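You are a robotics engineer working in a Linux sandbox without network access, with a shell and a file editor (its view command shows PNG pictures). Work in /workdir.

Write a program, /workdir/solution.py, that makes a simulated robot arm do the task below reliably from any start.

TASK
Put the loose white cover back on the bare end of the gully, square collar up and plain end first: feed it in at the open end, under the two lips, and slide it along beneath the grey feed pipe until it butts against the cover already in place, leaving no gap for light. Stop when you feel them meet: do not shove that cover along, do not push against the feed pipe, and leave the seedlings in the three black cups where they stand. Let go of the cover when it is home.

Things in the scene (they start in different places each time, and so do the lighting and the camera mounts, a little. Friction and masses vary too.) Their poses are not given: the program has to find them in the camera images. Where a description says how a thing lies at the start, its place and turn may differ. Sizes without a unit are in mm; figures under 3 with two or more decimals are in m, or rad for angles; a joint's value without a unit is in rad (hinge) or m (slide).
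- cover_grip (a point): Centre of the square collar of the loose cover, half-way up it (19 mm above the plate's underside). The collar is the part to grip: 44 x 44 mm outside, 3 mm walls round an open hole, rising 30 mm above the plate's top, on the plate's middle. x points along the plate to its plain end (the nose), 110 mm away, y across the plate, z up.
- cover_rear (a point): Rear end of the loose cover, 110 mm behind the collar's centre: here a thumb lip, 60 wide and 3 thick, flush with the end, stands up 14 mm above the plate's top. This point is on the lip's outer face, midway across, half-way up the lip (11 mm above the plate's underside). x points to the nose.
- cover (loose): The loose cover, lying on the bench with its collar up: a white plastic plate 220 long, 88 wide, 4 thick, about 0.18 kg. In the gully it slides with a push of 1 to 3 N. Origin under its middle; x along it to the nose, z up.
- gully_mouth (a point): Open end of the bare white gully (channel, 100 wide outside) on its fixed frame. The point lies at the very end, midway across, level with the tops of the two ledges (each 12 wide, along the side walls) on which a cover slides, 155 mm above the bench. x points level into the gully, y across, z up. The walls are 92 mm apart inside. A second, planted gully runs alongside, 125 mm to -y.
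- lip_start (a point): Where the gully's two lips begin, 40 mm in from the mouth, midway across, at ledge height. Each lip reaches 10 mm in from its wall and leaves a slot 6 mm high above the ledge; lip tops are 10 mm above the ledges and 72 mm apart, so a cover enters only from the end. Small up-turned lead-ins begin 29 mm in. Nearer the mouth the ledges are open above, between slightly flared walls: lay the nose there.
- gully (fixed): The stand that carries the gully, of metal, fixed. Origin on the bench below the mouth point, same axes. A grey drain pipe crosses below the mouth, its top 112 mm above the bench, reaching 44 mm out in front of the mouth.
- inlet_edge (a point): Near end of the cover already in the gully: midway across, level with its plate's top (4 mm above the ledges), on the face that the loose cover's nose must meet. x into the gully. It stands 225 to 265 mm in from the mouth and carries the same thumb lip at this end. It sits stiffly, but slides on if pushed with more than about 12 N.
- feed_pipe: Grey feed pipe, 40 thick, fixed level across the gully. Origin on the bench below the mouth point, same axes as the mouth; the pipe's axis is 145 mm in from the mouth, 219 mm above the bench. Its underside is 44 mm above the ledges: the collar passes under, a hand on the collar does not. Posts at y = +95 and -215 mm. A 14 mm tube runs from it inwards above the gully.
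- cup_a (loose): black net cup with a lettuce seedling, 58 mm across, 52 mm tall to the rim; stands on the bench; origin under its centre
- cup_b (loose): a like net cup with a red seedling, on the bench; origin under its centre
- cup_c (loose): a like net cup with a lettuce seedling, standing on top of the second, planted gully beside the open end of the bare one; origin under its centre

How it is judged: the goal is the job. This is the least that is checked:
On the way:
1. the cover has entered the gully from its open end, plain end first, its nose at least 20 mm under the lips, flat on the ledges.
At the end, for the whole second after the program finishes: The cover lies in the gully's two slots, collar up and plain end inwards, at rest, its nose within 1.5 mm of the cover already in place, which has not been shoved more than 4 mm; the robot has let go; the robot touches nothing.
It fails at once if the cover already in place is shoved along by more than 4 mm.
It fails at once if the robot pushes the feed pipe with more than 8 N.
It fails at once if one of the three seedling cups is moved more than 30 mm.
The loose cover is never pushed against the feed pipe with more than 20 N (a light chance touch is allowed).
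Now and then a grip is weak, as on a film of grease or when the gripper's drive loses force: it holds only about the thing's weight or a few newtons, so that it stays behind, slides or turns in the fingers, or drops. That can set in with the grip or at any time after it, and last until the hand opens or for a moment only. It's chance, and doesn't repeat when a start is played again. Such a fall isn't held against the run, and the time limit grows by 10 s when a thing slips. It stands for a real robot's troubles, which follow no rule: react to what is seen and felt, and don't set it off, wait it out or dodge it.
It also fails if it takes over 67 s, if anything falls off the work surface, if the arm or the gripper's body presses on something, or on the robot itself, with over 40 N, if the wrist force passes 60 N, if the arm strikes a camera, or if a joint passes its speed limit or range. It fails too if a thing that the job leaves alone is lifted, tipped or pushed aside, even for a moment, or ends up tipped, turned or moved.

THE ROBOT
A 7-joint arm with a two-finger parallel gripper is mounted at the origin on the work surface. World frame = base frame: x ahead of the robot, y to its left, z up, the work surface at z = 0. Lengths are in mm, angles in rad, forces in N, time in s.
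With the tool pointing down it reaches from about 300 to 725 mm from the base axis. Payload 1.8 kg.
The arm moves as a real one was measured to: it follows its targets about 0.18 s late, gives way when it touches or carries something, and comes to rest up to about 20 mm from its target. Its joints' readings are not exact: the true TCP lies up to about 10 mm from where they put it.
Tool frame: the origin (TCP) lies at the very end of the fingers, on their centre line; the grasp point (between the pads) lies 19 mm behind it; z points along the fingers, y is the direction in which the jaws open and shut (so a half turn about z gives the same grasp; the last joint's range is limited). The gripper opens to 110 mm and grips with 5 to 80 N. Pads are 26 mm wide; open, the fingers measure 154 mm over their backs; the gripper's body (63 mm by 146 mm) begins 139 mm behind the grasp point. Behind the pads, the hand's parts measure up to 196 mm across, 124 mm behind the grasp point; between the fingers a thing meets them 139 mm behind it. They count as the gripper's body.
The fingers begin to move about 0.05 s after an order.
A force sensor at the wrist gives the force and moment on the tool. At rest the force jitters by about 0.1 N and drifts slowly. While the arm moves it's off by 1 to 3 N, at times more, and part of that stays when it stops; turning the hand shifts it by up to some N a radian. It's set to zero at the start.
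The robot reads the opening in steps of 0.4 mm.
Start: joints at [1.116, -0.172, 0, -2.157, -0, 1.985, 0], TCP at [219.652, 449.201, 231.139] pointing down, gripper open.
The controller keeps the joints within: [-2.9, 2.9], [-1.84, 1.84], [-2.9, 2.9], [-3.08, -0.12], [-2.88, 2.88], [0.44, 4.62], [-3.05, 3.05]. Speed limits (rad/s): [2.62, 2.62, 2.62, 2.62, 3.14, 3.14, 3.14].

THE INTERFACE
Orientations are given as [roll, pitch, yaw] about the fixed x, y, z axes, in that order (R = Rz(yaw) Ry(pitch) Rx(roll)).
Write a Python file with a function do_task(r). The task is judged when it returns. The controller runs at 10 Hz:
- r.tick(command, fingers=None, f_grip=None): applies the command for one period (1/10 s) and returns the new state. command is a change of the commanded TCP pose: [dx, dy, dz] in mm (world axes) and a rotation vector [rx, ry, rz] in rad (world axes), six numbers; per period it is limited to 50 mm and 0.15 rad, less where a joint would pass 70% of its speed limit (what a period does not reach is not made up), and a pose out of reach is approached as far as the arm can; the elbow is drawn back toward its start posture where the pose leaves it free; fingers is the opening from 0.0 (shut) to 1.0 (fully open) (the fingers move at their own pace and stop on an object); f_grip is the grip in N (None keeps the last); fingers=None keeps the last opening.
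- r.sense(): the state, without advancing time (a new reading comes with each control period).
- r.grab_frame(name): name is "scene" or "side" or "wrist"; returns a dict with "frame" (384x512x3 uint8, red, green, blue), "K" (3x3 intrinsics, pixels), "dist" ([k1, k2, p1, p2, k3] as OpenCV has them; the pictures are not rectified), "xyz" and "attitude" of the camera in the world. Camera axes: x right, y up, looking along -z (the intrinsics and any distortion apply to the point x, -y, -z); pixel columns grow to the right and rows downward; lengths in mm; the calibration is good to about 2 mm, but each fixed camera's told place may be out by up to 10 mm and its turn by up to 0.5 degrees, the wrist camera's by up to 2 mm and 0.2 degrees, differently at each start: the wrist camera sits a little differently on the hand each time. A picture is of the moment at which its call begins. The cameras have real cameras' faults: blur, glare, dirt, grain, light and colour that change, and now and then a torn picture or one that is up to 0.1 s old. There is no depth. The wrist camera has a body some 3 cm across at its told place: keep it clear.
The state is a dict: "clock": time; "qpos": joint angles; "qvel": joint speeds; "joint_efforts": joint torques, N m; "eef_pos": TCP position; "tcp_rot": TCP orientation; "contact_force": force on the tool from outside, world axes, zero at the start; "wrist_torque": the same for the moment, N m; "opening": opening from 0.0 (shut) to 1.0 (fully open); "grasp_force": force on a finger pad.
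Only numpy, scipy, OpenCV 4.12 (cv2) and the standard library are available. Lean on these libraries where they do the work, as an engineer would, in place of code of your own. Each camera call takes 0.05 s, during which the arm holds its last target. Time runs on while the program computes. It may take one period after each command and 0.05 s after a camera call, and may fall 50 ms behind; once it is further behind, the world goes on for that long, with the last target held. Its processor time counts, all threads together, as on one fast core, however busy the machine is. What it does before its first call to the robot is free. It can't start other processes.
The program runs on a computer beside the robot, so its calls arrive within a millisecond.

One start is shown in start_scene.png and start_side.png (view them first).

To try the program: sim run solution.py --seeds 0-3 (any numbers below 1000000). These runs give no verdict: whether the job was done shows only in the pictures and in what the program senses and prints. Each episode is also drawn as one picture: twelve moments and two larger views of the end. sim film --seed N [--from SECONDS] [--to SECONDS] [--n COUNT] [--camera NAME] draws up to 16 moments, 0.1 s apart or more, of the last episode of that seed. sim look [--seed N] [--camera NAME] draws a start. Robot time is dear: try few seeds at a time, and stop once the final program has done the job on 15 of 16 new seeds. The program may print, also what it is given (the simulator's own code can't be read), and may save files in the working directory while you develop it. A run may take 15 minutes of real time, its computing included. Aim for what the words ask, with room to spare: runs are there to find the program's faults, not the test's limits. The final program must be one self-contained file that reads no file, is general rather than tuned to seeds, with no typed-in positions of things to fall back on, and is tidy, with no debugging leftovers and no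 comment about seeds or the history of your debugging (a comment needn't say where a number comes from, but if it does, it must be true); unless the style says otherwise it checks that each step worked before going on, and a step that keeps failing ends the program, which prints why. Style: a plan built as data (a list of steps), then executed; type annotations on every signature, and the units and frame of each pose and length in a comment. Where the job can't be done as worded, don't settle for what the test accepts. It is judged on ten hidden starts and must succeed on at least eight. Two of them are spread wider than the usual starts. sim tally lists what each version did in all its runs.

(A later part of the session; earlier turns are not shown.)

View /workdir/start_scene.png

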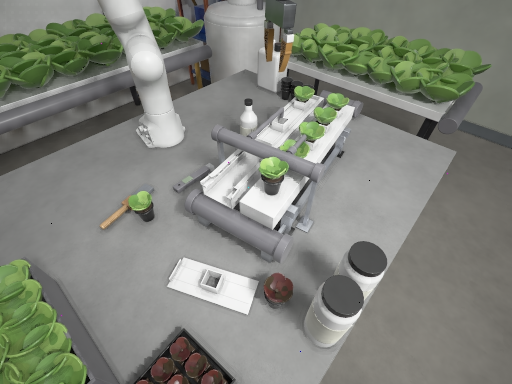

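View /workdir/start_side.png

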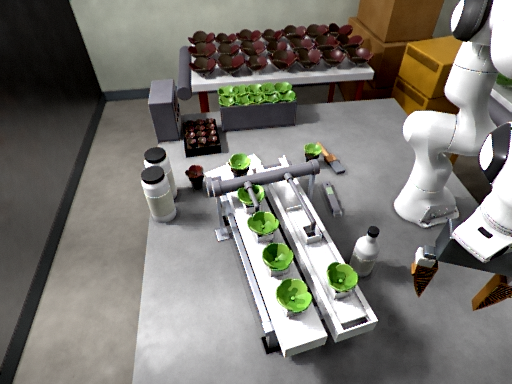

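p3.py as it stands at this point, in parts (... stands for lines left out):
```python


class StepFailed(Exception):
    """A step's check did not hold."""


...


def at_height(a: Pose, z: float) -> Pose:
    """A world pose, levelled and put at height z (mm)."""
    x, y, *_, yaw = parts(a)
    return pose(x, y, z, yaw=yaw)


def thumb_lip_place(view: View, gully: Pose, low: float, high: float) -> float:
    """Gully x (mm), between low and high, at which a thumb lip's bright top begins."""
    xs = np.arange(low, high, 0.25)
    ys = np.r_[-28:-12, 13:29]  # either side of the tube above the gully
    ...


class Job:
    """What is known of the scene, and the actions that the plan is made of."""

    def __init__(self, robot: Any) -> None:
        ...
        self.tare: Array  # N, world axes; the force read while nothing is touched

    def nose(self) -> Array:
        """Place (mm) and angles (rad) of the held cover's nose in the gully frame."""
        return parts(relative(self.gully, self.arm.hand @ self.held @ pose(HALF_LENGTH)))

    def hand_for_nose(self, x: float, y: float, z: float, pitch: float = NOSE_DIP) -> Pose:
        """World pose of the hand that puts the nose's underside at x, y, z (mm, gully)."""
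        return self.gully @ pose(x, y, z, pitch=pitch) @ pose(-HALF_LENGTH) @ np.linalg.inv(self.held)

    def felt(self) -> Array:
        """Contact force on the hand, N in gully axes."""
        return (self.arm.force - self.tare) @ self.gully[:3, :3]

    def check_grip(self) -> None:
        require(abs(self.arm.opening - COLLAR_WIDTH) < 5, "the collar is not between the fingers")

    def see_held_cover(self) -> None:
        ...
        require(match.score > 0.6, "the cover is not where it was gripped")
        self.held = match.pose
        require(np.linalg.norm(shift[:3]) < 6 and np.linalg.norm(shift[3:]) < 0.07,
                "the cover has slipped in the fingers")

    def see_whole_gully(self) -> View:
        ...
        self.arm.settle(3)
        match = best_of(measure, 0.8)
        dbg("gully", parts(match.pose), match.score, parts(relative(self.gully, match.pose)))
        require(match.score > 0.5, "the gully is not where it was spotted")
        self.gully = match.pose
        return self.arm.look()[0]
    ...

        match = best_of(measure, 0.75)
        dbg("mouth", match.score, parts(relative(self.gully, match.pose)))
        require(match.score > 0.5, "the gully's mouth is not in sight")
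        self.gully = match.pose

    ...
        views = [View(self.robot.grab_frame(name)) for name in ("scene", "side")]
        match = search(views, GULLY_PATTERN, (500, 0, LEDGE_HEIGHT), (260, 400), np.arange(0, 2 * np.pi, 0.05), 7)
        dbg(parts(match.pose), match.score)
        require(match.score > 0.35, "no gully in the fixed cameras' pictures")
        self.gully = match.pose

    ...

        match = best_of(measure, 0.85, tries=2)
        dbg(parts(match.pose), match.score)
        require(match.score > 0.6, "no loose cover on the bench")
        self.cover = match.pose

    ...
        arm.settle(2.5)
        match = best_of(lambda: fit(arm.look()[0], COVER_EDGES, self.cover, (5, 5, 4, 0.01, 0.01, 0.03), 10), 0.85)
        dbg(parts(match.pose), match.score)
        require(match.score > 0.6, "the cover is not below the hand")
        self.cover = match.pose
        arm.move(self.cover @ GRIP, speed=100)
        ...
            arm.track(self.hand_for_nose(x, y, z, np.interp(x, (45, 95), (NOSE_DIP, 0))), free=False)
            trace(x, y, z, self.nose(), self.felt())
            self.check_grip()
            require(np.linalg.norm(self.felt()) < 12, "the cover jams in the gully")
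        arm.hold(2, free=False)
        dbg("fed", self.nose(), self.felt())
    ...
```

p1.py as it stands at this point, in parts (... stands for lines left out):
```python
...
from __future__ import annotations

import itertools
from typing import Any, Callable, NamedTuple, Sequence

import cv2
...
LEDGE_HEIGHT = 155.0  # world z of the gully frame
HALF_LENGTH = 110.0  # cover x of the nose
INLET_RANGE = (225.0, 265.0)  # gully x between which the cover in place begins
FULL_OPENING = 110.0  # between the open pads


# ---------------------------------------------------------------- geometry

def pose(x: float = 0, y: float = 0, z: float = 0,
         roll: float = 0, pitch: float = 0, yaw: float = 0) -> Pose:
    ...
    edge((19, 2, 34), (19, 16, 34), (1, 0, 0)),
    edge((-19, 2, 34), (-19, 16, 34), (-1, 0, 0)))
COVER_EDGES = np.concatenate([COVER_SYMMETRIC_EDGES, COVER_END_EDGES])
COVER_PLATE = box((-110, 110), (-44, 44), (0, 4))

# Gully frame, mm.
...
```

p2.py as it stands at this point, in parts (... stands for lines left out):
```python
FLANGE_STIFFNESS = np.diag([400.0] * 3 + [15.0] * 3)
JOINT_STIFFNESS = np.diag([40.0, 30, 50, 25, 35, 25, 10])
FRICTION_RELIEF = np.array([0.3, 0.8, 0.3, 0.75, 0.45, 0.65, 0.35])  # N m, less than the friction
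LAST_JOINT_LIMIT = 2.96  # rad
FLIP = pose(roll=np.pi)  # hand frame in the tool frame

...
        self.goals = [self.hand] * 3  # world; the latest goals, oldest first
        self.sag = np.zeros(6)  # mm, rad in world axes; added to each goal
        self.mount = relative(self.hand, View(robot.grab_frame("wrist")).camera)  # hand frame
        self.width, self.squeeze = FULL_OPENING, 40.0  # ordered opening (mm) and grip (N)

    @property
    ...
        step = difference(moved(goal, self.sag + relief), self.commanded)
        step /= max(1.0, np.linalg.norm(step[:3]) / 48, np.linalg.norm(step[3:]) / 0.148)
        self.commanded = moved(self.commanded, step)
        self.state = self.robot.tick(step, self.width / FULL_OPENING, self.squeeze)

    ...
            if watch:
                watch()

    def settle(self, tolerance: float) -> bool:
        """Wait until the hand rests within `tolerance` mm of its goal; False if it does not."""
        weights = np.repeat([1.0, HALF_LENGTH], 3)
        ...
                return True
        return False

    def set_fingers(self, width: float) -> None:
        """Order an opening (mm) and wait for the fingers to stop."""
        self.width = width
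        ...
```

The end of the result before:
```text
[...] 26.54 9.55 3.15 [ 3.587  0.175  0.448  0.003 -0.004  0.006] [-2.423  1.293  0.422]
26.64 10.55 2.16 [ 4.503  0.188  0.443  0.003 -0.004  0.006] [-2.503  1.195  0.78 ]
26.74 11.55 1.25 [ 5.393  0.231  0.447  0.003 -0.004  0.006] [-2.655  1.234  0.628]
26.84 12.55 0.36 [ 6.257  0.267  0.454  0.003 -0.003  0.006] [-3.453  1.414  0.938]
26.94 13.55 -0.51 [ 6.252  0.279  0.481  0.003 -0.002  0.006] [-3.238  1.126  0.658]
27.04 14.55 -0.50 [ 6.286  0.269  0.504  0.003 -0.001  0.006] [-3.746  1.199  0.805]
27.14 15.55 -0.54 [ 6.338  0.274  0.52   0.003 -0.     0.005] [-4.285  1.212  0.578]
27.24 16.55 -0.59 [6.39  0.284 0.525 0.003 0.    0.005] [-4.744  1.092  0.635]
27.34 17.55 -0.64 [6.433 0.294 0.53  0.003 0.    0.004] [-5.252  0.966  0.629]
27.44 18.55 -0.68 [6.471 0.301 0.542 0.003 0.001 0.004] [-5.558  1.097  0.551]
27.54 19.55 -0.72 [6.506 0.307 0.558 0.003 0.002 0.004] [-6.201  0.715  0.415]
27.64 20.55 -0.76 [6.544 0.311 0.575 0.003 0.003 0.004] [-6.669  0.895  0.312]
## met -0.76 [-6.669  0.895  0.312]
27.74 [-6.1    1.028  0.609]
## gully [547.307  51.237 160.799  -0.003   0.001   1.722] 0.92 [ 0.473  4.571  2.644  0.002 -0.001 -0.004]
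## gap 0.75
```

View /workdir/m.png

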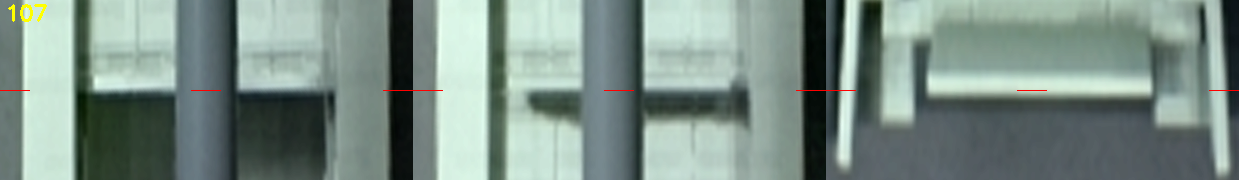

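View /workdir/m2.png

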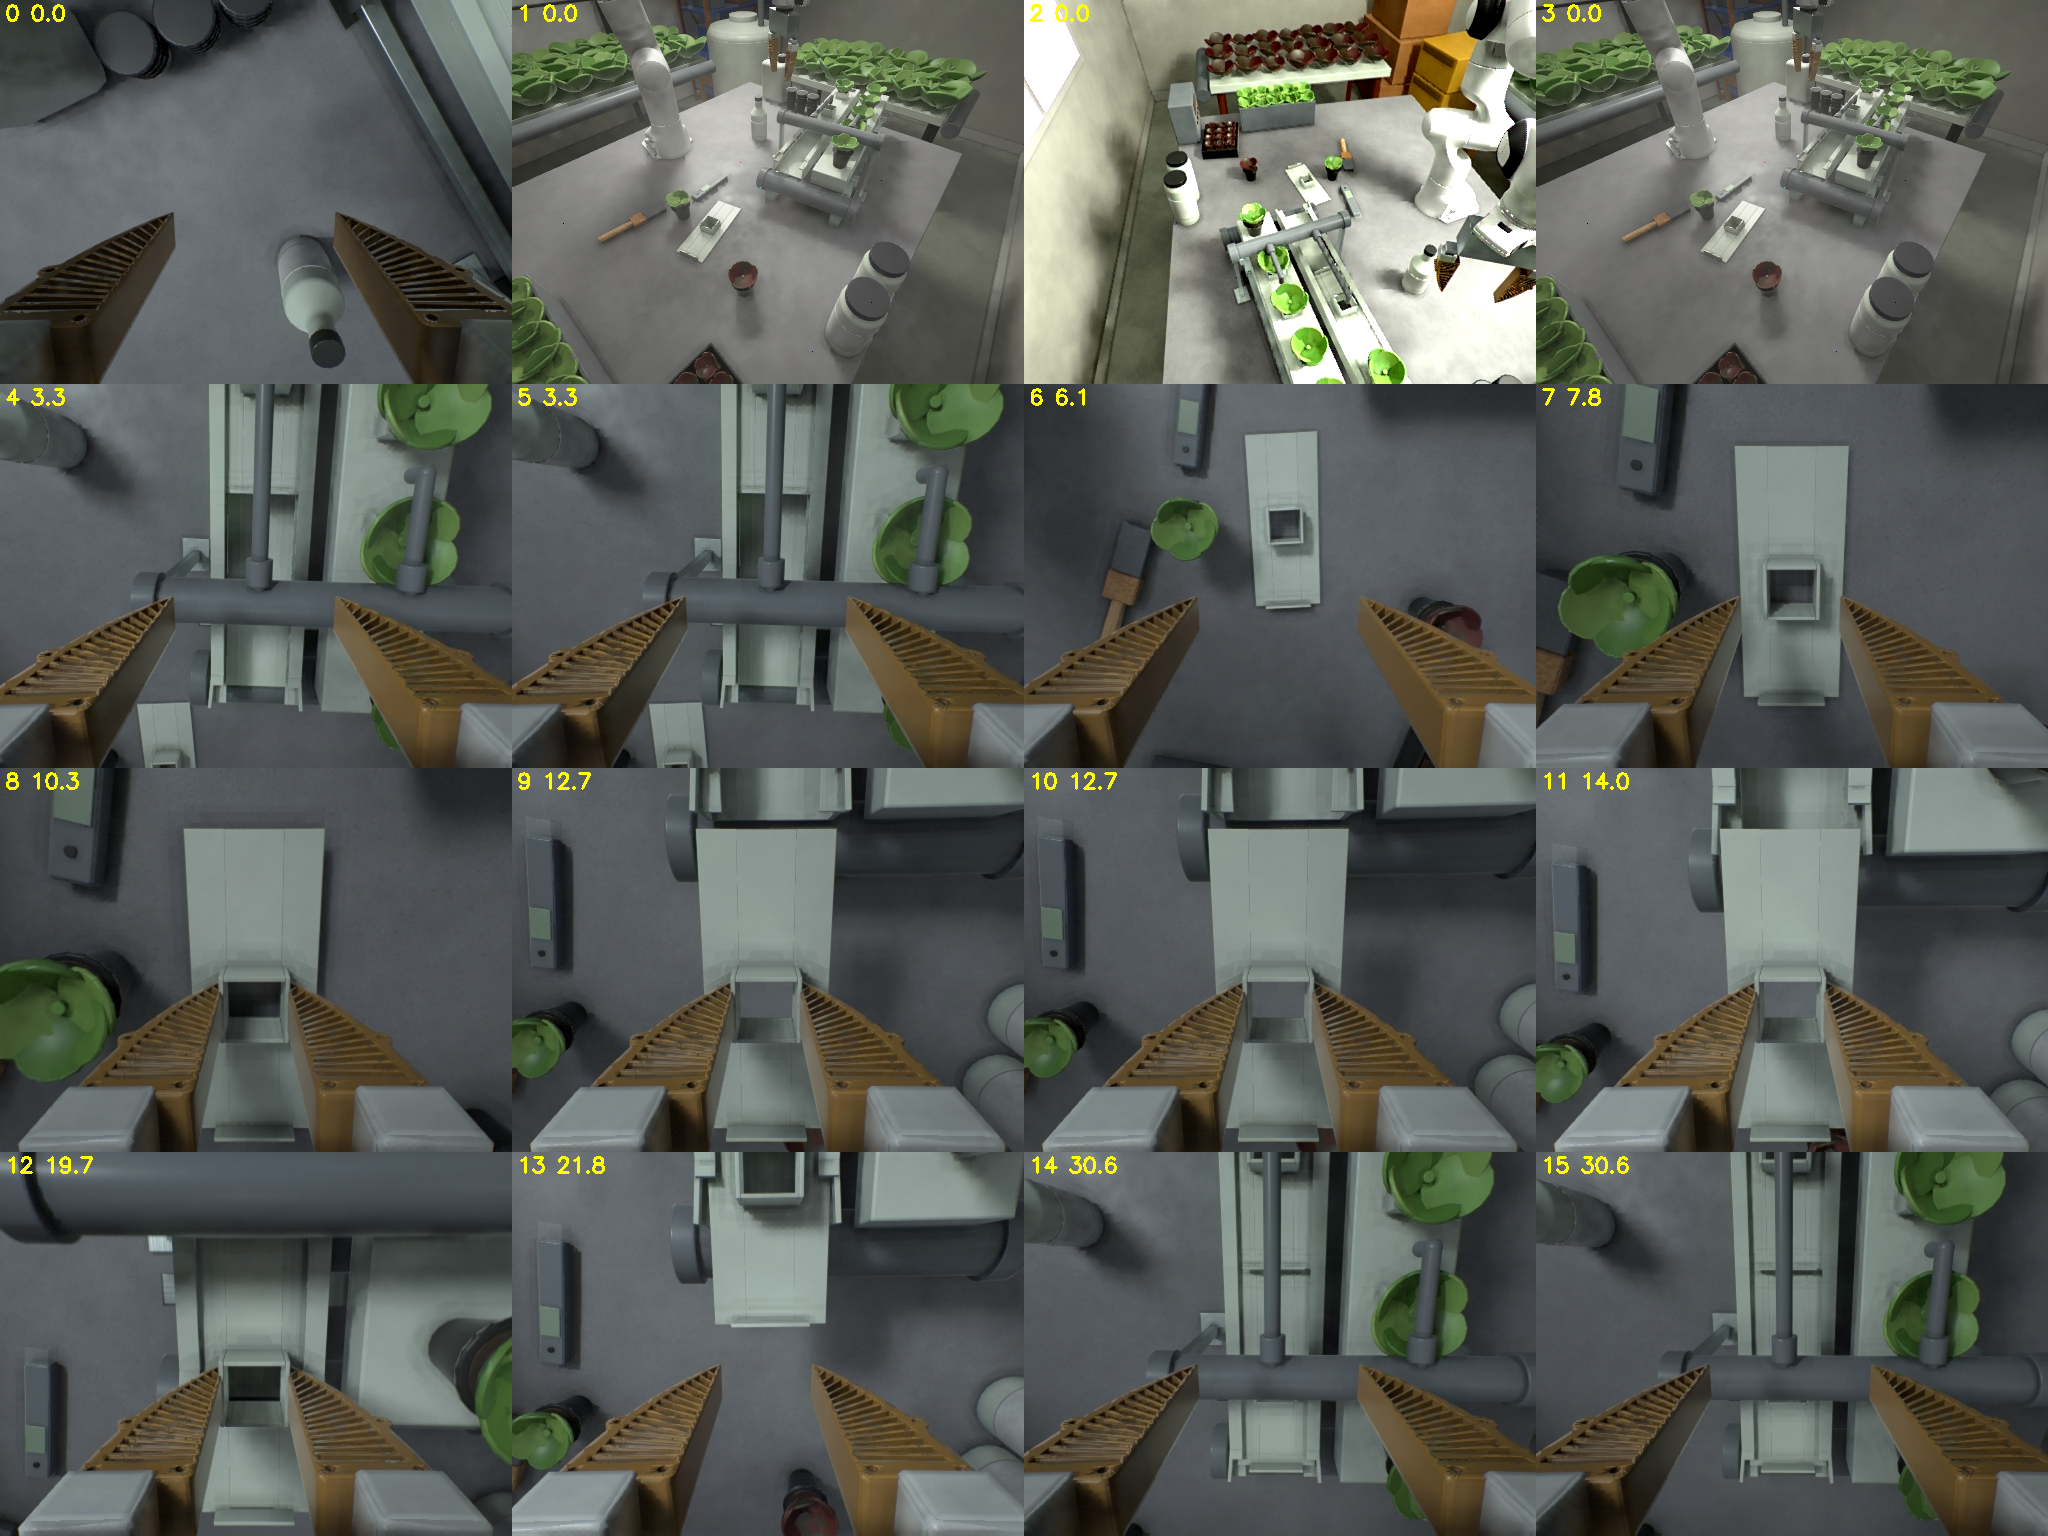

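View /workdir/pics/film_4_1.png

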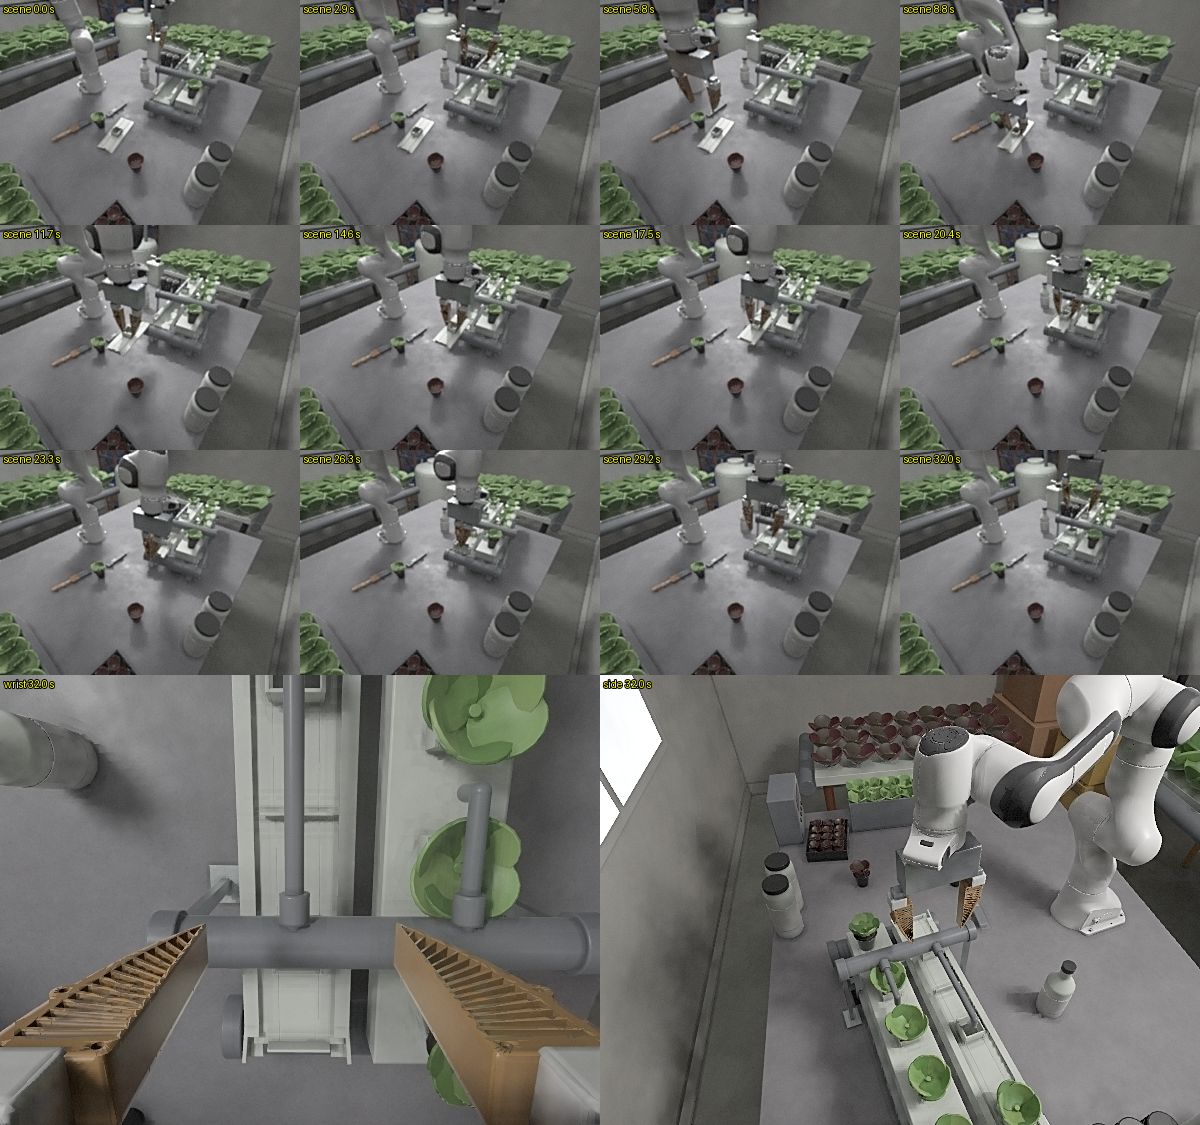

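```bash
cd /workdir; cat > p3.py <<'E'


# ---------------------------------------------------------------- the actions

COLLAR_WIDTH = 44.0  # mm
CLEAR_OPENING = 66.0  # mm; passes the collar, yet keeps the fingers off the seedlings
GRIP = pose(z=9)  # the hand in the cover frame, mm
PADS = np.array([0.0, 0.0, 21.0])  # middle of the pads' hold on the collar, mm in the cover frame
TRAVEL_HEIGHT = 310.0  # world z of the TCP that clears the pipe and the plants, mm
CARRY_HEIGHT = 200.0  # world z of the TCP that takes the cover over the bench's clutter, mm
NOSE_DIP = 0.018  # nose-down pitch of the cover as it is laid on the ledges, rad
LAY_AT, CAPTIVE_AT, RELEASE_AT = 14.0, 50.0, 150.0  # gully x of the nose, mm
FINGER_HALF_WIDTH = 13.0  # hand x of the side of the fingers, mm
RUN_UP = 32.0  # how far behind the cover the TCP comes down to push it, mm
MEET_FORCE, MOST_PUSH = 6.0, 8.5  # N; between the loose cover's 3 N and the other's 12 N


class StepFailed(Exception):
    """A step's check did not hold."""


def require(condition: bool, otherwise: str) -> None:
    if not condition:
        raise StepFailed(otherwise)


def at_height(a: Pose, z: float) -> Pose:
    """A world pose, levelled and put at height z (mm)."""
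    x, y, *_, yaw = parts(a)
    return pose(x, y, z, yaw=yaw)


def within_reach(a: Pose) -> Pose:
    """A world pose to look from, drawn in to 675 mm from the base axis if need be."""
    result = a.copy()
    result[:2, 3] *= min(1.0, 675 / np.linalg.norm(a[:2, 3]))
    return result


def best_of(matches: Iterable[Match], good: float) -> Match:
    """The first match whose score is good, or else the best of them."""
    best = Match(np.eye(4), -1.0)
    for match in matches:
        if match.score > best.score:
            best = match
        if best.score >= good:
            break
    return best


def thumb_lip_place(view: View, gully: Pose, low: float, high: float) -> float:
    """Gully x (mm), between low and high, at which a thumb lip's bright top begins."""
    xs = np.arange(low, high, 0.25)
    ys = np.r_[-28:-12, 13:29]  # either side of the tube above the gully
    grid = np.stack(np.meshgrid(xs, ys, [18.0]), axis=-1)[:, :, 0]
    strip = sample(view.grey, view.project(transform(gully, grid)))
    rise = gaussian_filter1d(strip, 3, order=1, mode="nearest")
    return float(xs[np.argmax(np.median(rise, axis=0))])


class Job:
    """What is known of the scene, and the actions that the plan is made of."""

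    gully: Pose  # world
    inlet: float  # gully x of the cover in place, mm
    cover: Pose  # world; where the loose cover last lay at rest
    held: Pose  # the cover in the hand frame
    tare: Array  # N, world axes; the force read while nothing is touched

    def __init__(self, robot: Any) -> None:
        self.robot = robot
        self.arm = Arm(robot)

    # ---- sensing

    def in_gully(self, a: Pose) -> Array:
        """Place (mm) and angles (rad) of a world pose in the gully frame."""
        return parts(relative(self.gully, a))

    def nose(self) -> Array:
        """Place (mm) and angles (rad) of the held cover's nose in the gully frame."""
        return self.in_gully(self.arm.hand @ self.held @ pose(HALF_LENGTH))

    def hand_for_nose(self, x: float, y: float, z: float) -> Pose:
        """World pose of the hand that puts the nose's underside at x, y, z (mm, gully).

        The cover is nose-down outside the slots and comes level as it goes into them.
        """
        nose = pose(x, y, z, pitch=np.interp(x, (35, 85), (NOSE_DIP, 0)))
        return self.gully @ nose @ pose(-HALF_LENGTH) @ np.linalg.inv(self.held)

    def felt(self) -> Array:
        """Contact force on the hand, N in gully axes."""
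        return (self.arm.force - self.tare) @ self.gully[:3, :3]

    def has_collar(self) -> bool:
        return abs(self.arm.opening - COLLAR_WIDTH) < 6

    def check_way_clear(self) -> None:
        require(np.linalg.norm(self.arm.force) < 14, "the hand has run into something")

    def check_carrying(self) -> None:
        require(self.has_collar(), "the collar is not between the fingers")
        require(self.arm.state["grasp_force"] > GRIP_FORCE / 3, "the grip has gone weak")
        self.check_way_clear()

    def looks(self) -> Iterator[View]:
        """A few wrist pictures, each taken only if the one before would not do."""
        for _ in range(3):
            yield self.arm.look()

    def held_in(self, view: View, model: Array) -> Match:
        """The cover's pose in the hand frame, from a wrist picture."""
        hand = self.arm.hand_in(view)
        guesses = (hand @ self.held @ pose(z=z, pitch=pitch) for z in (0, -8) for pitch in (0, 0.12, -0.12))
        match = best_of((fit(view, model, guess, (4, 2, 4, 0.01, 0.06, 0.02), 8) for guess in guesses), 0.75)
        return Match(relative(hand, match.pose), match.score)

    def see_held_cover(self, shift: float, turn: float) -> None:
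        """Update the cover's pose in the hand; it may have moved by shift (mm) and turn (rad)."""
        self.check_carrying()
        match = best_of((self.held_in(view, COVER_EDGES) for view in self.looks()), 0.75)
        dbg("held", parts(match.pose), match.score)
        require(match.score > 0.5, "the cover is not as it was gripped")
        slip = np.linalg.norm(difference(match.pose, self.held).reshape(2, 3), axis=1)
        self.held = match.pose
        require(slip[0] < shift and slip[1] < turn, "the cover has slipped in the fingers")

    def follow_slip(self) -> Array:
        """Shift the held pose to where the collar now is; returns the shift (mm, hand frame)."""
        match = self.held_in(self.arm.look(), COVER_REAR_EDGES)
        shift = transform(match.pose, PADS) - transform(self.held, PADS)
        trace("slip", shift, match.score, parts(match.pose))
        if match.score < 0.7 or np.linalg.norm(shift) < 2:
            return np.zeros(3)
        self.held = pose(*shift) @ self.held
        return shift

    def see_whole_gully(self) -> list[View]:
        """Look down from above the covers' joint; updates the gully's pose and returns pictures."""
        def locate(view: View) -> Match:
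            yaws = parts(self.gully)[5] + np.arange(-0.15, 0.16, 0.02)
            rough = search([view], GULLY_PATTERN, self.gully[:3, 3], (40, 40), yaws, 3).pose
            view.hide(transform(rough, FEED_PIPE))
            return fit(view, GULLY_EDGES, rough, (10, 10, 6, 0.01, 0.01, 0.05), 8)

        arm = self.arm
        post = within_reach(self.gully @ pose(170, 0, 130))
        arm.move(at_height(arm.hand, TRAVEL_HEIGHT))
        arm.width = FULL_OPENING
        arm.move(at_height(post, TRAVEL_HEIGHT), post)
        arm.settle(3)
        match = best_of(map(locate, self.looks()), 0.8)
        dbg("gully", parts(match.pose), match.score, self.in_gully(match.pose))
        require(match.score > 0.5, "the gully is not where it was spotted")
        self.gully = match.pose
        return list(self.looks())

    def see_mouth(self, in_front: Array, spread: Sequence[float]) -> None:
        """Update the gully's pose from close by, past a body (corners in mm, world)."""
        def locate(view: View) -> Match:
            view.hide(in_front)
            return best_of((fit(view, GULLY_EDGES, self.gully @ pose(y=y), spread, 8) for y in (0, -5, 5)), 0.85)

        match = best_of(map(locate, self.looks()), 0.7)
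        dbg("mouth", match.score, self.in_gully(match.pose))
        require(match.score > 0.45, "the gully's mouth is not in sight")
        self.gully = match.pose

    def see_cover_in_gully(self) -> None:
        """Update the pose of the cover that lies, let go, in the gully."""
        spread = (10, 3, 2, 0.003, 0.02, 0.03)
        match = best_of((fit(view, COVER_REAR_EDGES, self.cover @ pose(x), spread, 10)
                         for view in self.looks() for x in (0, -12, 12, -24)), 0.85)
        dbg("in gully", self.in_gully(self.cover)[0], self.in_gully(match.pose), match.score)
        require(match.score > 0.45, "the cover does not lie in the gully")
        self.cover = match.pose

    # ---- finding things

    def spot_gully(self) -> None:
        views = [View(self.robot.grab_frame(name)) for name in ("scene", "side")]
        yaws = np.arange(0, 2 * np.pi, 0.05)
        match = search(views, GULLY_PATTERN, (*REACH_CENTRE, LEDGE_HEIGHT), REACH_HALF_SIZE, yaws, 7)
        dbg(parts(match.pose), match.score)
        require(match.score > 0.35, "no gully in the fixed cameras' pictures")
        self.gully = match.pose

    def survey_gully(self) -> None:
        views = self.see_whole_gully()
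        low, high = INLET_RANGE[0] - 4, INLET_RANGE[1] + 4
        self.inlet = float(np.median([thumb_lip_place(view, self.gully, low, high) for view in views]))
        dbg("inlet", self.inlet, keep=("before", 0, self.gully))

    def survey_mouth(self) -> None:
        arm = self.arm
        post = self.gully @ pose(10, 0, 115)
        arm.move(at_height(arm.hand, post[2, 3] + 15), post)
        arm.settle(3)
        self.see_mouth(transform(self.gully, FEED_PIPE), (5, 5, 5, 0.01, 0.01, 0.01))

    def spot_cover(self) -> None:
        views = (View(self.robot.grab_frame(name)) for name in ("scene", "scene", "wrist", "side"))
        yaws = np.arange(0, np.pi, 0.07)
        match = best_of((search([view], COVER_PATTERN, (*REACH_CENTRE, 0), REACH_HALF_SIZE, yaws, 5)
                         for view in views), 0.85)
        dbg(parts(match.pose), match.score)
        require(match.score > 0.6, "no loose cover on the bench")
        self.cover = match.pose

    def survey_cover(self) -> None:
        def locate(view: View) -> Iterator[Match]:
            centre = (*self.cover[:2, 3], 0)
            found = search([view], COVER_PATTERN, centre, (70, 70), np.arange(0, np.pi, 0.05), 4).pose
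            # Flat on the bench is tried first; a dropped cover may lean on something.
            for height, tilt, window in ((8, 0.02, 10), (30, 0.3, 20), (30, 0.3, 12)):
                found = fit(view, COVER_SYMMETRIC_EDGES, found, (15, 15, height, tilt, tilt, 0.1), window).pose
                found = max(found, found @ pose(yaw=np.pi), key=lambda way: support(view, COVER_END_EDGES, way))
                dbg("ends", [support(view, COVER_END_EDGES, w) for w in (found, found @ pose(yaw=np.pi))])
                yield Match(found, support(view, COVER_EDGES, found))

        arm = self.arm
        post = within_reach(pose(*self.cover[:2, 3], 230, yaw=parts(arm.hand)[5]) @ pose(-45))
        if arm.width < CLEAR_OPENING:
            arm.set_fingers(CLEAR_OPENING)
        if arm.hand[2, 3] < CARRY_HEIGHT:
            arm.move(at_height(arm.hand, CARRY_HEIGHT))
        arm.width = FULL_OPENING
        arm.move(post)
        arm.settle(4)
        match = best_of((match for view in self.looks() for match in locate(view)), 0.85)
        dbg(parts(match.pose), match.score)
        require(match.score > 0.6, "no cover lies collar up where it was spotted")
        self.cover = match.pose

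    # ---- handling the cover

    def close_on_collar(self) -> None:
        arm = self.arm
        arm.move(self.cover @ GRIP, speed=100, watch=self.check_way_clear)
        arm.settle(1.5, watch=self.check_way_clear)
        arm.set_fingers(0)
        dbg("closed", parts(relative(self.cover, arm.hand)), arm.force, arm.opening, arm.state["grasp_force"], arm.state["qpos"][6])
        x, _, z, _, pitch, _ = parts(relative(arm.hand, self.cover))
        self.held = pose(x, 0, z, pitch=pitch)  # the pads centre and square the collar
        self.check_carrying()

    def grip_collar(self) -> None:
        arm = self.arm
        arm.width = CLEAR_OPENING
        arm.move(at_height(self.cover, CARRY_HEIGHT), self.cover @ pose(z=60))
        arm.settle(2.5)
        spread = (5, 5, 4, 0.015, 0.015, 0.03)
        match = best_of((fit(view, COVER_EDGES, self.cover, spread, 10) for view in self.looks()), 0.85)
        dbg(parts(match.pose), match.score)
        require(match.score > 0.6, "the cover is not below the hand")
        self.cover = match.pose
        require(any(support(view, COVER_END_EDGES, self.cover)
                    > support(view, COVER_END_EDGES, self.cover @ pose(yaw=np.pi)) for view in self.looks()),
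                "the thumb lip is at the other end")
        self.close_on_collar()

    def lift_cover(self) -> None:
        self.arm.move(pose(z=25) @ self.arm.goals[-1], speed=100, watch=self.check_carrying)
        self.arm.hold(1)
        self.see_held_cover(shift=6, turn=0.06)

    def carry(self, *waypoints: Pose, watch: Callable[[], None]) -> None:
        """Take the cover up, turn it well clear of the stand, and go on by way of world poses."""
        above = [at_height(end, CARRY_HEIGHT) for end in (self.arm.hand, waypoints[0])]
        clear = [pose(*self.gully[:3, 0] * min(0.0, -160 - self.in_gully(end)[0])) @ end for end in above]
        self.arm.move(above[0], *clear, above[1], *waypoints, speed=250, watch=watch)

    def carry_to_mouth(self) -> None:
        self.carry(self.hand_for_nose(-50, 0, 30), self.hand_for_nose(-10, 0, 20), watch=self.check_carrying)
        self.arm.settle(2.5)
        self.see_held_cover(shift=10, turn=0.15)
        self.see_mouth(transform(self.arm.hand @ self.held, COVER_PLATE), (4, 4, 2, 0.002, 0.002, 0.003))

    def lay_nose(self) -> None:
        arm = self.arm
        arm.move(self.hand_for_nose(LAY_AT, 0, 17), speed=80, watch=self.check_carrying)
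        arm.settle(1.2, watch=self.check_carrying)
        self.see_held_cover(shift=4, turn=0.04)
        self.see_mouth(transform(arm.hand @ self.held, COVER_PLATE), (2, 2, 2, 0.002, 0.002, 0.003))
        self.tare = arm.hold(2)
        for z in np.r_[16:5:-2.0, 5:-4.5:-0.8]:
            arm.track(self.hand_for_nose(LAY_AT, 0, z))
            trace(z, self.nose(), self.felt())
            require(self.has_collar(), "the collar has left the fingers")
            if self.felt()[2] > (1.0 if self.nose()[2] < 4 else 3.0):
                break
        dbg("laid", self.nose(), self.felt())
        require(self.nose()[2] < 5, "the nose did not come down to the ledges")

    def feed_in(self) -> None:
        """Advance, giving way sideways and keeping the cover lightly on the ledges."""
        arm = self.arm
        x, _, laid = self.nose()[:3]
        y, z, slip = 0.0, laid, np.zeros(3)
        for period in itertools.count():
            x += 2.5 if x < CAPTIVE_AT else 4.5
            _, sideways, upward = self.felt()
            y = np.clip(y + np.clip(0.2 * sideways, -0.6, 0.6), -5, 5)
            z = np.clip(z + np.clip(0.25 * (upward - 1.0), -0.8, 0.8), laid - x / 40, laid + x / 15)
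            arm.track(self.hand_for_nose(x, y, z), free=False)
            trace(x, y, z, self.nose(), self.felt())
            require(self.has_collar(), "the collar has left the fingers")
            require(np.linalg.norm(self.felt()) < 12, "the cover jams in the gully")
            if period % 4 == 0:
                slip += self.follow_slip()
            # Until the lips hold the nose the hand cannot let go, so more slip is borne.
            require(np.linalg.norm(slip) < (5 if self.nose()[0] > CAPTIVE_AT + 10 else 25),
                    "the cover slips in the fingers")
            if x >= RELEASE_AT:
                break
        arm.hold(2, free=False)
        dbg("fed", self.nose(), self.felt())
        require(self.nose()[0] > HALF_LENGTH + 10, "the cover is not far enough in to lie by itself")

    def release(self) -> None:
        """Open the hand on the cover in the gully and rise clear of its collar."""
        arm = self.arm
        if arm.width == 0:
            self.cover = arm.hand @ self.held
            arm.stop()
            arm.set_fingers(CLEAR_OPENING)
        require(arm.opening > COLLAR_WIDTH + 10, "the fingers do not open")
        arm.move(self.gully @ pose(self.in_gully(arm.hand)[0], 0, 55), speed=200)

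    def let_go(self) -> None:
        self.release()
        self.arm.move(self.gully @ pose(self.in_gully(self.cover)[0] - HALF_LENGTH - RUN_UP, 0, 55))
        self.arm.settle(3)
        self.see_cover_in_gully()

    def push_home(self) -> None:
        """Push the rear end with the side of the shut fingers until the covers are felt to meet."""
        arm = self.arm
        x = self.in_gully(self.cover)[0] - HALF_LENGTH - RUN_UP
        arm.width = 0
        arm.move(at_height(self.gully @ pose(x), arm.hand[2, 3]), self.gully @ pose(x),
                 speed=150, watch=self.check_way_clear)
        arm.settle(2)
        self.tare = arm.hold(3)
        lead = 2 * HALF_LENGTH + FINGER_HALF_WIDTH  # from the TCP to the nose, mm
        noses = [x + lead] * 4  # gully x of the nose in each period, mm
        stopped = False
        while not stopped and x + lead < INLET_RANGE[1] + 30:
            fastest = np.interp(INLET_RANGE[0] - noses[-1], (10, 30), (2.2, 5.0))
            x += min(fastest, np.interp(self.inlet - noses[-1], (10, 35), (1.0, 5.0)))
            arm.track(self.gully @ pose(x), free=False)
            noses.append(self.in_gully(arm.hand)[0] + lead)
            trace(x, noses[-1], self.in_gully(arm.hand), self.felt())
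            stalled_at_joint = noses[-1] - noses[-4] < 1 and noses[-1] > self.inlet - 3
            stopped = -self.felt()[0] > (MEET_FORCE if stalled_at_joint else MOST_PUSH)
        dbg("met", self.inlet - noses[-1], self.felt())
        self.cover = self.gully @ pose(noses[-1] - HALF_LENGTH)
        behind = self.gully @ pose(noses[-1] - lead - 20)
        arm.stop()
        arm.move(behind, behind @ pose(z=45), speed=100, free=False)
        require(stopped, "the covers were not felt to meet")
        require(noses[-1] > self.inlet - 6, f"the cover sticks {self.inlet - noses[-1]:.0f} mm short")

    def inspect_joint(self) -> None:
        views = self.see_whole_gully()
        home = self.inlet - 2 * HALF_LENGTH  # gully x of the rear end when there is no gap, mm
        gap = home - np.median([thumb_lip_place(view, self.gully, home - 7, home + 4) for view in views])
        dbg("gap", gap, keep=("after", 0, self.gully))
        require(gap < 1.5, f"the rear end is seen {gap:.1f} mm short of home")
        print(f"The covers have met; the gap worked out from the rear end is {gap:.1f} mm.")

    # ---- recovering

    def regrip_in_gully(self) -> None:
        """Take a fresh hold of a cover that the lips already keep from falling."""
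        arm = self.arm
        require(not self.has_collar() or self.nose()[0] > CAPTIVE_AT, "the nose is not under the lips")
        self.release()
        arm.settle(3)
        self.see_cover_in_gully()
        arm.move(self.cover @ pose(z=50), speed=150)
        self.close_on_collar()
        self.see_held_cover(shift=8, turn=0.08)
        arm.move(self.hand_for_nose(self.nose()[0], 0, 0), speed=30, free=False)

    def put_back(self) -> None:
        """Set the cover down where it was picked up, to take a fresh hold there."""
        def check_collar() -> None:
            require(self.has_collar(), "the cover is no longer in the hand")

        arm = self.arm
        try:
            check_collar()
            x, _, z = self.nose()[:3]
            if x > -20 and z > -20:
                arm.move(pose(*self.gully[:3, 0] * (-30 - x)) @ arm.hand, speed=100, free=False)
            down = self.cover @ np.linalg.inv(self.held)
            if np.linalg.norm(difference(down, arm.hand)[[0, 1, 5]] * [1, 1, HALF_LENGTH]) > 30:
                self.carry(pose(z=30) @ down, watch=check_collar)
            else:
                arm.move(pose(z=15) @ down, speed=200, watch=check_collar)
            arm.move(down, speed=60)
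            arm.hold(2, free=False)
        finally:
            arm.set_fingers(CLEAR_OPENING)


# ---------------------------------------------------------------- the plan

class Step(NamedTuple):
    name: str
    action: Callable[[Job], None]  # raises StepFailed if it did not work
    then: str | None  # the step that follows; None ends the job
    otherwise: str  # the step to take after a failure
    tries: int = 3  # this many failures end the program


PLAN = [
    Step("spot gully", Job.spot_gully, then="survey gully", otherwise="spot gully"),
    Step("survey gully", Job.survey_gully, then="survey mouth", otherwise="spot gully"),
    Step("survey mouth", Job.survey_mouth, then="spot cover", otherwise="survey gully"),
    Step("spot cover", Job.spot_cover, then="survey cover", otherwise="survey mouth"),
    Step("survey cover", Job.survey_cover, then="grip collar", otherwise="survey mouth"),
    Step("grip collar", Job.grip_collar, then="lift", otherwise="survey cover"),
    Step("lift", Job.lift_cover, then="carry", otherwise="put back"),
    Step("carry", Job.carry_to_mouth, then="lay nose", otherwise="put back"),
    Step("lay nose", Job.lay_nose, then="feed in", otherwise="put back"),
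    Step("feed in", Job.feed_in, then="let go", otherwise="regrip"),
    Step("let go", Job.let_go, then="push home", otherwise="let go"),
    Step("push home", Job.push_home, then="inspect", otherwise="push home"),
    Step("inspect", Job.inspect_joint, then=None, otherwise="push home", tries=2),
    Step("regrip", Job.regrip_in_gully, then="feed in", otherwise="put back"),
    Step("put back", Job.put_back, then="survey cover", otherwise="survey mouth"),
]


def execute(plan: Sequence[Step], job: Job) -> None:
    """Run a plan from its first step until it ends or one step has failed too often."""
    steps = {step.name: step for step in plan}
    failures = dict.fromkeys(steps, 0)
    name: str | None = plan[0].name
    while name is not None:
        step = steps[name]
        dbg(job.arm.state["clock"], name.upper())
        try:
            step.action(job)
            name = step.then
        except StepFailed as reason:
            failures[step.name] += 1
            print(f"At {job.arm.state['clock']:.1f} s, '{step.name}' failed: {reason}.")
            job.arm.stop()
            if failures[step.name] == step.tries:
                print(f"Giving up: '{step.name}' has failed {step.tries} times.")
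                return
            name = step.otherwise


def do_task(r: Any) -> None:
    execute(PLAN, Job(r))
E
python3 - <<'E'
s=open('p1.py').read()
s=s.replace("Callable, NamedTuple","Callable, Iterable, Iterator, NamedTuple")
s=s.replace("COVER_PLATE =","COVER_REAR_EDGES = COVER_EDGES[COVER_EDGES[:, 0, 0] < 20]  # the collar and all behind it\nCOVER_PLATE =")
s=s.replace("FULL_OPENING = 110.0  # between the open pads\n","FULL_OPENING = 110.0  # between the open pads\n\n# The part of the bench that is searched: a box round the arm's reach, x and y in mm, world.\nREACH_CENTRE, REACH_HALF_SIZE = (480.0, 0.0), (290.0, 600.0)\n")
open('p1.py','w').write(s)
s=open('p2.py').read()
a=s.index("    def look(")
s=s[:a]+'''    def hand_in(self, view: View) -> Pose:
        """The hand's world pose when a wrist picture was taken."""
        return view.camera @ np.linalg.inv(self.mount)

    def look(self) -> View:
        """A wrist picture with the fingers masked."""
        view = View(self.robot.grab_frame("wrist"))
        for side in (1, -1):
            view.hide(transform(self.hand_in(view), (FINGER + [0, self.opening / 2, 0]) * [1, side, 1]))
        return view
'''
a=s.index("    def settle(");b=s.index("    def set_fingers")
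s=s[:a]+'''    def settle(self, tolerance: float, watch: Callable[[], None] | None = None) -> None:
        """Give the hand a short while to come to rest within `tolerance` mm of its goal."""
        weights = np.repeat([1.0, HALF_LENGTH], 3)
        self.hold(1)
        for _ in range(15):
            before = self.hand
            self.hold(1)
            if watch:
                watch()
            if all(np.abs(difference(other, self.hand) * weights).max() < limit
                   for other, limit in ((self.goals[-1], tolerance), (before, tolerance / 2))):
                return

    def stop(self) -> None:
        """Make the present pose the goal, which takes the push off whatever is touched."""
        self.goals = [self.hand] * 3
        self.hold(1, free=False)

'''+s[b:]
s=s.replace("self.width, self.squeeze = FULL_OPENING, 40.0  # ordered opening (mm) and grip (N)","self.width = FULL_OPENING  # ordered opening, mm").replace("self.squeeze","GRIP_FORCE")
s=s.replace("LAST_JOINT_LIMIT = 2.96  # rad","LAST_JOINT_LIMIT = 2.98  # rad\nGRIP_FORCE = 40.0  # N")
open('p2.py','w').write(s)
E
cat > mk.sh <<'E'
cat p1.py p2.py p3.py p9.py > dev.py
cat p1.py p2.py p3.py | grep -vE '^\s*(dbg|trace)\(' > solution.py
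E
sh mk.sh; sim run dev.py --seeds 12,18,21,4
```

```text
seed 12: ran (43.49 s, 0.49 s of it while the program computed)
  peaks (forces smoothed over 0.04 s; joint_speed as a share of its limit): {'wrist_N': 6.52, 'joint_speed': 0.43}
  printed:
        0.00 SPOT GULLY
        [599.   28.  155.    0.    0.    1.5] 0.70
        0.00 SURVEY GULLY
        gully [598.899  32.357 162.199  -0.011  -0.      1.448] 0.95 [ 4.339  0.409  7.199 -0.011 -0.    -0.052]
        inlet 256.50
        3.94 SURVEY MOUTH
        mouth 0.99 [-1.125 -4.393 -0.429  0.001  0.007  0.001]
        6.12 SPOT COVER
        [ 445.   -195.      0.      0.      0.      0.14] 1.00
        6.12 SURVEY COVER
        ends [1.0, 0.0]
        [ 449.283 -198.023    5.935    0.018    0.005   -3.021] 1.00
        8.69 GRIP COLLAR
        [ 447.812 -195.086    5.805    0.018    0.007   -3.016] 0.99
        closed [ 1.294 -1.229  7.833 -0.002 -0.003  0.001] [-0.032  0.208  1.196] 41.70 40.00 2.64
        15.14 LIFT
        held [-1.221  0.526 -8.128  0.001  0.004  0.   ] 0.97
        15.94 CARRY
        held [-1.363  0.455 -8.217  0.003  0.005  0.001] 0.95
        mouth 0.87 [ 0.221 -2.263 -2.136 -0.     0.     0.002]
        21.09 LAY NOSE
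        held [-1.584  0.491 -8.335  0.005  0.004  0.001] 0.97
        mouth 0.92 [-1.173  0.565  0.993 -0.    -0.    -0.   ]
        laid [13.622  0.583 -0.01   0.     0.02   0.001] [-0.044  0.414  1.387]
        24.19 FEED IN
        fed [147.753   1.671   3.542  -0.008   0.008   0.003] [-0.331  0.343  1.382]
        28.59 LET GO
        in gully 37.76 [34.308 -2.231  0.82  -0.007 -0.005  0.002] 0.88
        31.19 PUSH HOME
        met -2.58 [-6.28   0.854  0.556]
        39.44 INSPECT
        gully [599.149  33.368 162.229  -0.01    0.001   1.447] 0.96 [ 3.127  5.96   1.612 -0.    -0.006 -0.004]
        gap 0.75
    The covers have met; the gap worked out from the rear end is 0.8 mm.
    REC 343
seed 18: ran (62.43 s, 0.53 s of it while the program computed)
  peaks (forces smoothed over 0.04 s; joint_speed as a share of its limit): {'wrist_N': 6.65, 'joint_speed': 0.27}
  printed:
        0.00 SPOT GULLY
        [599.    42.   155.     0.     0.     1.45] 0.71
        0.00 SURVEY GULLY
        gully [603.45   33.313 161.452  -0.01   -0.004   1.416] 0.96 [-8.088 -5.464  6.452 -0.01  -0.004 -0.034]
        inlet 265.00
        4.04 SURVEY MOUTH
        mouth 0.96 [-1.022 -4.93  -0.508  0.001  0.006  0.001]
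        6.31 SPOT COVER
        [ 535.   -280.      0.      0.      0.      1.47] 0.99
        6.31 SURVEY COVER
        ends [1.0, 0.0]
        [ 536.316 -296.887    6.584   -0.007    0.016    1.457] 0.99
        8.71 GRIP COLLAR
        [ 536.436 -292.946    6.445   -0.012    0.015    1.461] 0.98
        closed [-0.066  0.858  8.783  0.001 -0.001 -0.001] [-0.146 -0.267 -0.11 ] 41.70 40.00 -1.97
        12.46 LIFT
        held [ 1.317  0.09  -8.994 -0.003 -0.003 -0.001] 0.99
        13.26 CARRY
    At 15.1 s, 'carry' failed: the grip has gone weak.
        15.21 PUT BACK
        19.11 SURVEY COVER
        ends [1.0, 0.0]
        [ 536.286 -298.039    6.182   -0.005    0.016    1.455] 0.98
        21.01 GRIP COLLAR
        [ 535.942 -293.886    6.465   -0.012    0.015    1.46 ] 0.95
        closed [-0.244  0.964  9.044  0.002  0.    -0.   ] [ 0.062 -0.168 -1.293] 41.35 40.00 -1.95
        24.96 LIFT
        held [ 1.295  0.071 -9.217 -0.001 -0.004  0.   ] 0.99
        25.76 CARRY
        held [ 1.267  0.105 -9.187 -0.002 -0.003 -0.   ] 0.91
        mouth 0.95 [ 0.389 -2.332 -1.13  -0.     0.001  0.005]
        28.51 LAY NOSE
        held [ 1.158  0.133 -9.302 -0.002 -0.004 -0.001] 0.92
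        mouth 0.98 [ 0.535  0.575  0.388 -0.    -0.    -0.   ]
        laid [13.361 -0.294 -0.164 -0.001  0.02  -0.001] [0.076 0.277 1.203]
        32.31 FEED IN
        fed [152.159   1.71    0.406  -0.007  -0.003   0.001] [-0.898  0.767  1.379]
        36.81 LET GO
        in gully 42.16 [35.692 -2.117  0.848 -0.007 -0.002  0.003] 0.82
        39.91 PUSH HOME
        met -2.57 [-6.345  0.736  0.565]
        48.86 INSPECT
        gully [603.988  34.033 161.246  -0.01   -0.003   1.415] 0.96 [ 0.926  6.259  1.048 -0.    -0.005 -0.007]
        gap 3.25
    At 51.2 s, 'inspect' failed: the rear end is seen 3.2 mm short of home.
        51.53 PUSH HOME
        met -1.57 [-6.469  0.916  0.922]
        58.73 INSPECT
        gully [603.827  33.52  161.143  -0.007  -0.004   1.415] 0.93 [-0.532  0.081 -0.102  0.003 -0.001 -0.   ]
        gap 0.25
    The covers have met; the gap worked out from the rear end is 0.2 mm.
    REC 7206
seed 21: ran (40.03 s, 0.62 s of it while the program computed)
  peaks (forces smoothed over 0.04 s; joint_speed as a share of its limit): {'wrist_N': 6.25, 'joint_speed': 0.44}
  printed:
        0.00 SPOT GULLY
        [585.    28.   155.     0.     0.     1.45] 0.61
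        0.00 SURVEY GULLY
        gully [597.801  18.382 161.517  -0.004  -0.003   1.421] 0.81 [ -8.006 -13.866   6.517  -0.004  -0.003  -0.029]
        inlet 251.00
        4.01 SURVEY MOUTH
        mouth 0.85 [-1.444 -4.378 -1.144 -0.     0.005  0.   ]
        6.28 SPOT COVER
        [ 500.   -205.      0.      0.      0.      2.66] 0.99
        6.28 SURVEY COVER
        ends [1.0, 0.0]
        [ 512.752 -216.717    5.525   -0.007   -0.017   -0.447] 1.00
        7.97 GRIP COLLAR
        [ 512.606 -214.318    5.244   -0.011   -0.019   -0.442] 0.99
        closed [-1.125  0.849  8.118  0.003  0.003 -0.003] [-0.282 -0.135  0.414] 41.70 40.00 0.05
        13.03 LIFT
        held [ 0.445 -0.06  -8.235 -0.    -0.006  0.003] 0.95
        13.82 CARRY
        held [ 0.574 -0.003 -8.176 -0.001 -0.007  0.002] 0.96
        mouth 0.81 [ 0.394 -1.966 -1.53  -0.     0.     0.003]
        17.07 LAY NOSE
        held [ 0.46  -0.009 -8.237 -0.001 -0.008  0.002] 0.92
        mouth 0.82 [ 0.506  0.62   0.291 -0.    -0.     0.   ]
        laid [13.031  0.074  1.422 -0.001  0.021  0.002] [-0.292  0.68   1.32 ]
        20.68 FEED IN
        fed [151.27    1.459   2.375  -0.009   0.001  -0.003] [-0.367  0.392  0.851]
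        25.18 LET GO
        in gully 41.27 [39.549 -2.008  1.637 -0.009 -0.007 -0.002] 0.89
        28.18 PUSH HOME
        met 0.00 [-6.169  1.26   0.511]
        35.92 INSPECT
        gully [597.634  14.451 162.597  -0.      0.005   1.42 ] 0.78 [-3.354  5.307  3.46   0.004  0.002 -0.005]
        gap -3.50
    The covers have met; the gap worked out from the rear end is -3.5 mm.
    REC 5061
seed 4: ran (40.23 s, 0.33 s of it while the program computed)
  peaks (forces smoothed over 0.04 s; joint_speed as a share of its limit): {'wrist_N': 6.94, 'joint_speed': 0.45}
  printed:
        0.00 SPOT GULLY
        [578.    28.   155.     0.     0.     1.45] 0.75
        0.00 SURVEY GULLY
        gully [588.541  24.554 159.165  -0.013  -0.001   1.419] 0.97 [ -2.151 -10.879   4.165  -0.013  -0.001  -0.031]
        inlet 250.50
        3.98 SURVEY MOUTH
        mouth 0.96 [-1.036 -4.085 -1.336  0.002  0.007 -0.001]
        6.08 SPOT COVER
        [ 455.   -345.      0.      0.      0.      0.42] 1.00
        6.08 SURVEY COVER
        ends [1.0, 0.0]
        [ 464.534 -360.364    3.347   -0.015    0.003    0.388] 1.00
        8.68 GRIP COLLAR
        [ 466.349 -356.67     3.289   -0.018    0.       0.392] 1.00
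        closed [-0.343  0.429  8.643  0.002 -0.    -0.001] [-1.231  1.214  2.349] 41.70 40.00 -1.06
        13.23 LIFT
        held [ 1.012  0.262 -8.676 -0.    -0.004  0.001] 1.00
        14.03 CARRY
        held [ 1.152  0.396 -8.627 -0.    -0.004  0.001] 0.82
        mouth 1.00 [ 0.405 -1.847 -1.082 -0.     0.001  0.005]
        17.28 LAY NOSE
        held [ 1.073  0.417 -8.698 -0.001 -0.004  0.   ] 0.82
        mouth 0.94 [-1.177  0.526  1.375 -0.    -0.    -0.   ]
        laid [13.913  0.154 -0.457  0.001  0.019 -0.002] [-0.035  0.696  1.36 ]
        20.98 FEED IN
        fed [149.224  -1.52    2.77   -0.008  -0.003   0.001] [-0.709  0.742  1.587]
        25.38 LET GO
        in gully 39.22 [36.275 -2.305  0.496 -0.008 -0.009  0.001] 0.65
        28.48 PUSH HOME
        met -1.84 [-6.249  1.726  0.829]
        36.43 INSPECT
        gully [588.967  25.13  158.778  -0.013  -0.001   1.418] 0.91 [ 2.457  5.074  0.658 -0.001 -0.007 -0.004]
        gap 0.25
    The covers have met; the gap worked out from the rear end is 0.2 mm.
    REC 9967
seed 4 drawn, picture: /workdir/pics/film_8_4.png
seed 12 drawn, picture: /workdir/pics/film_8_12.png
seed 18 drawn, picture: /workdir/pics/film_8_18.png
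seed 21 drawn, picture: /workdir/pics/film_8_21.png
4 run
```

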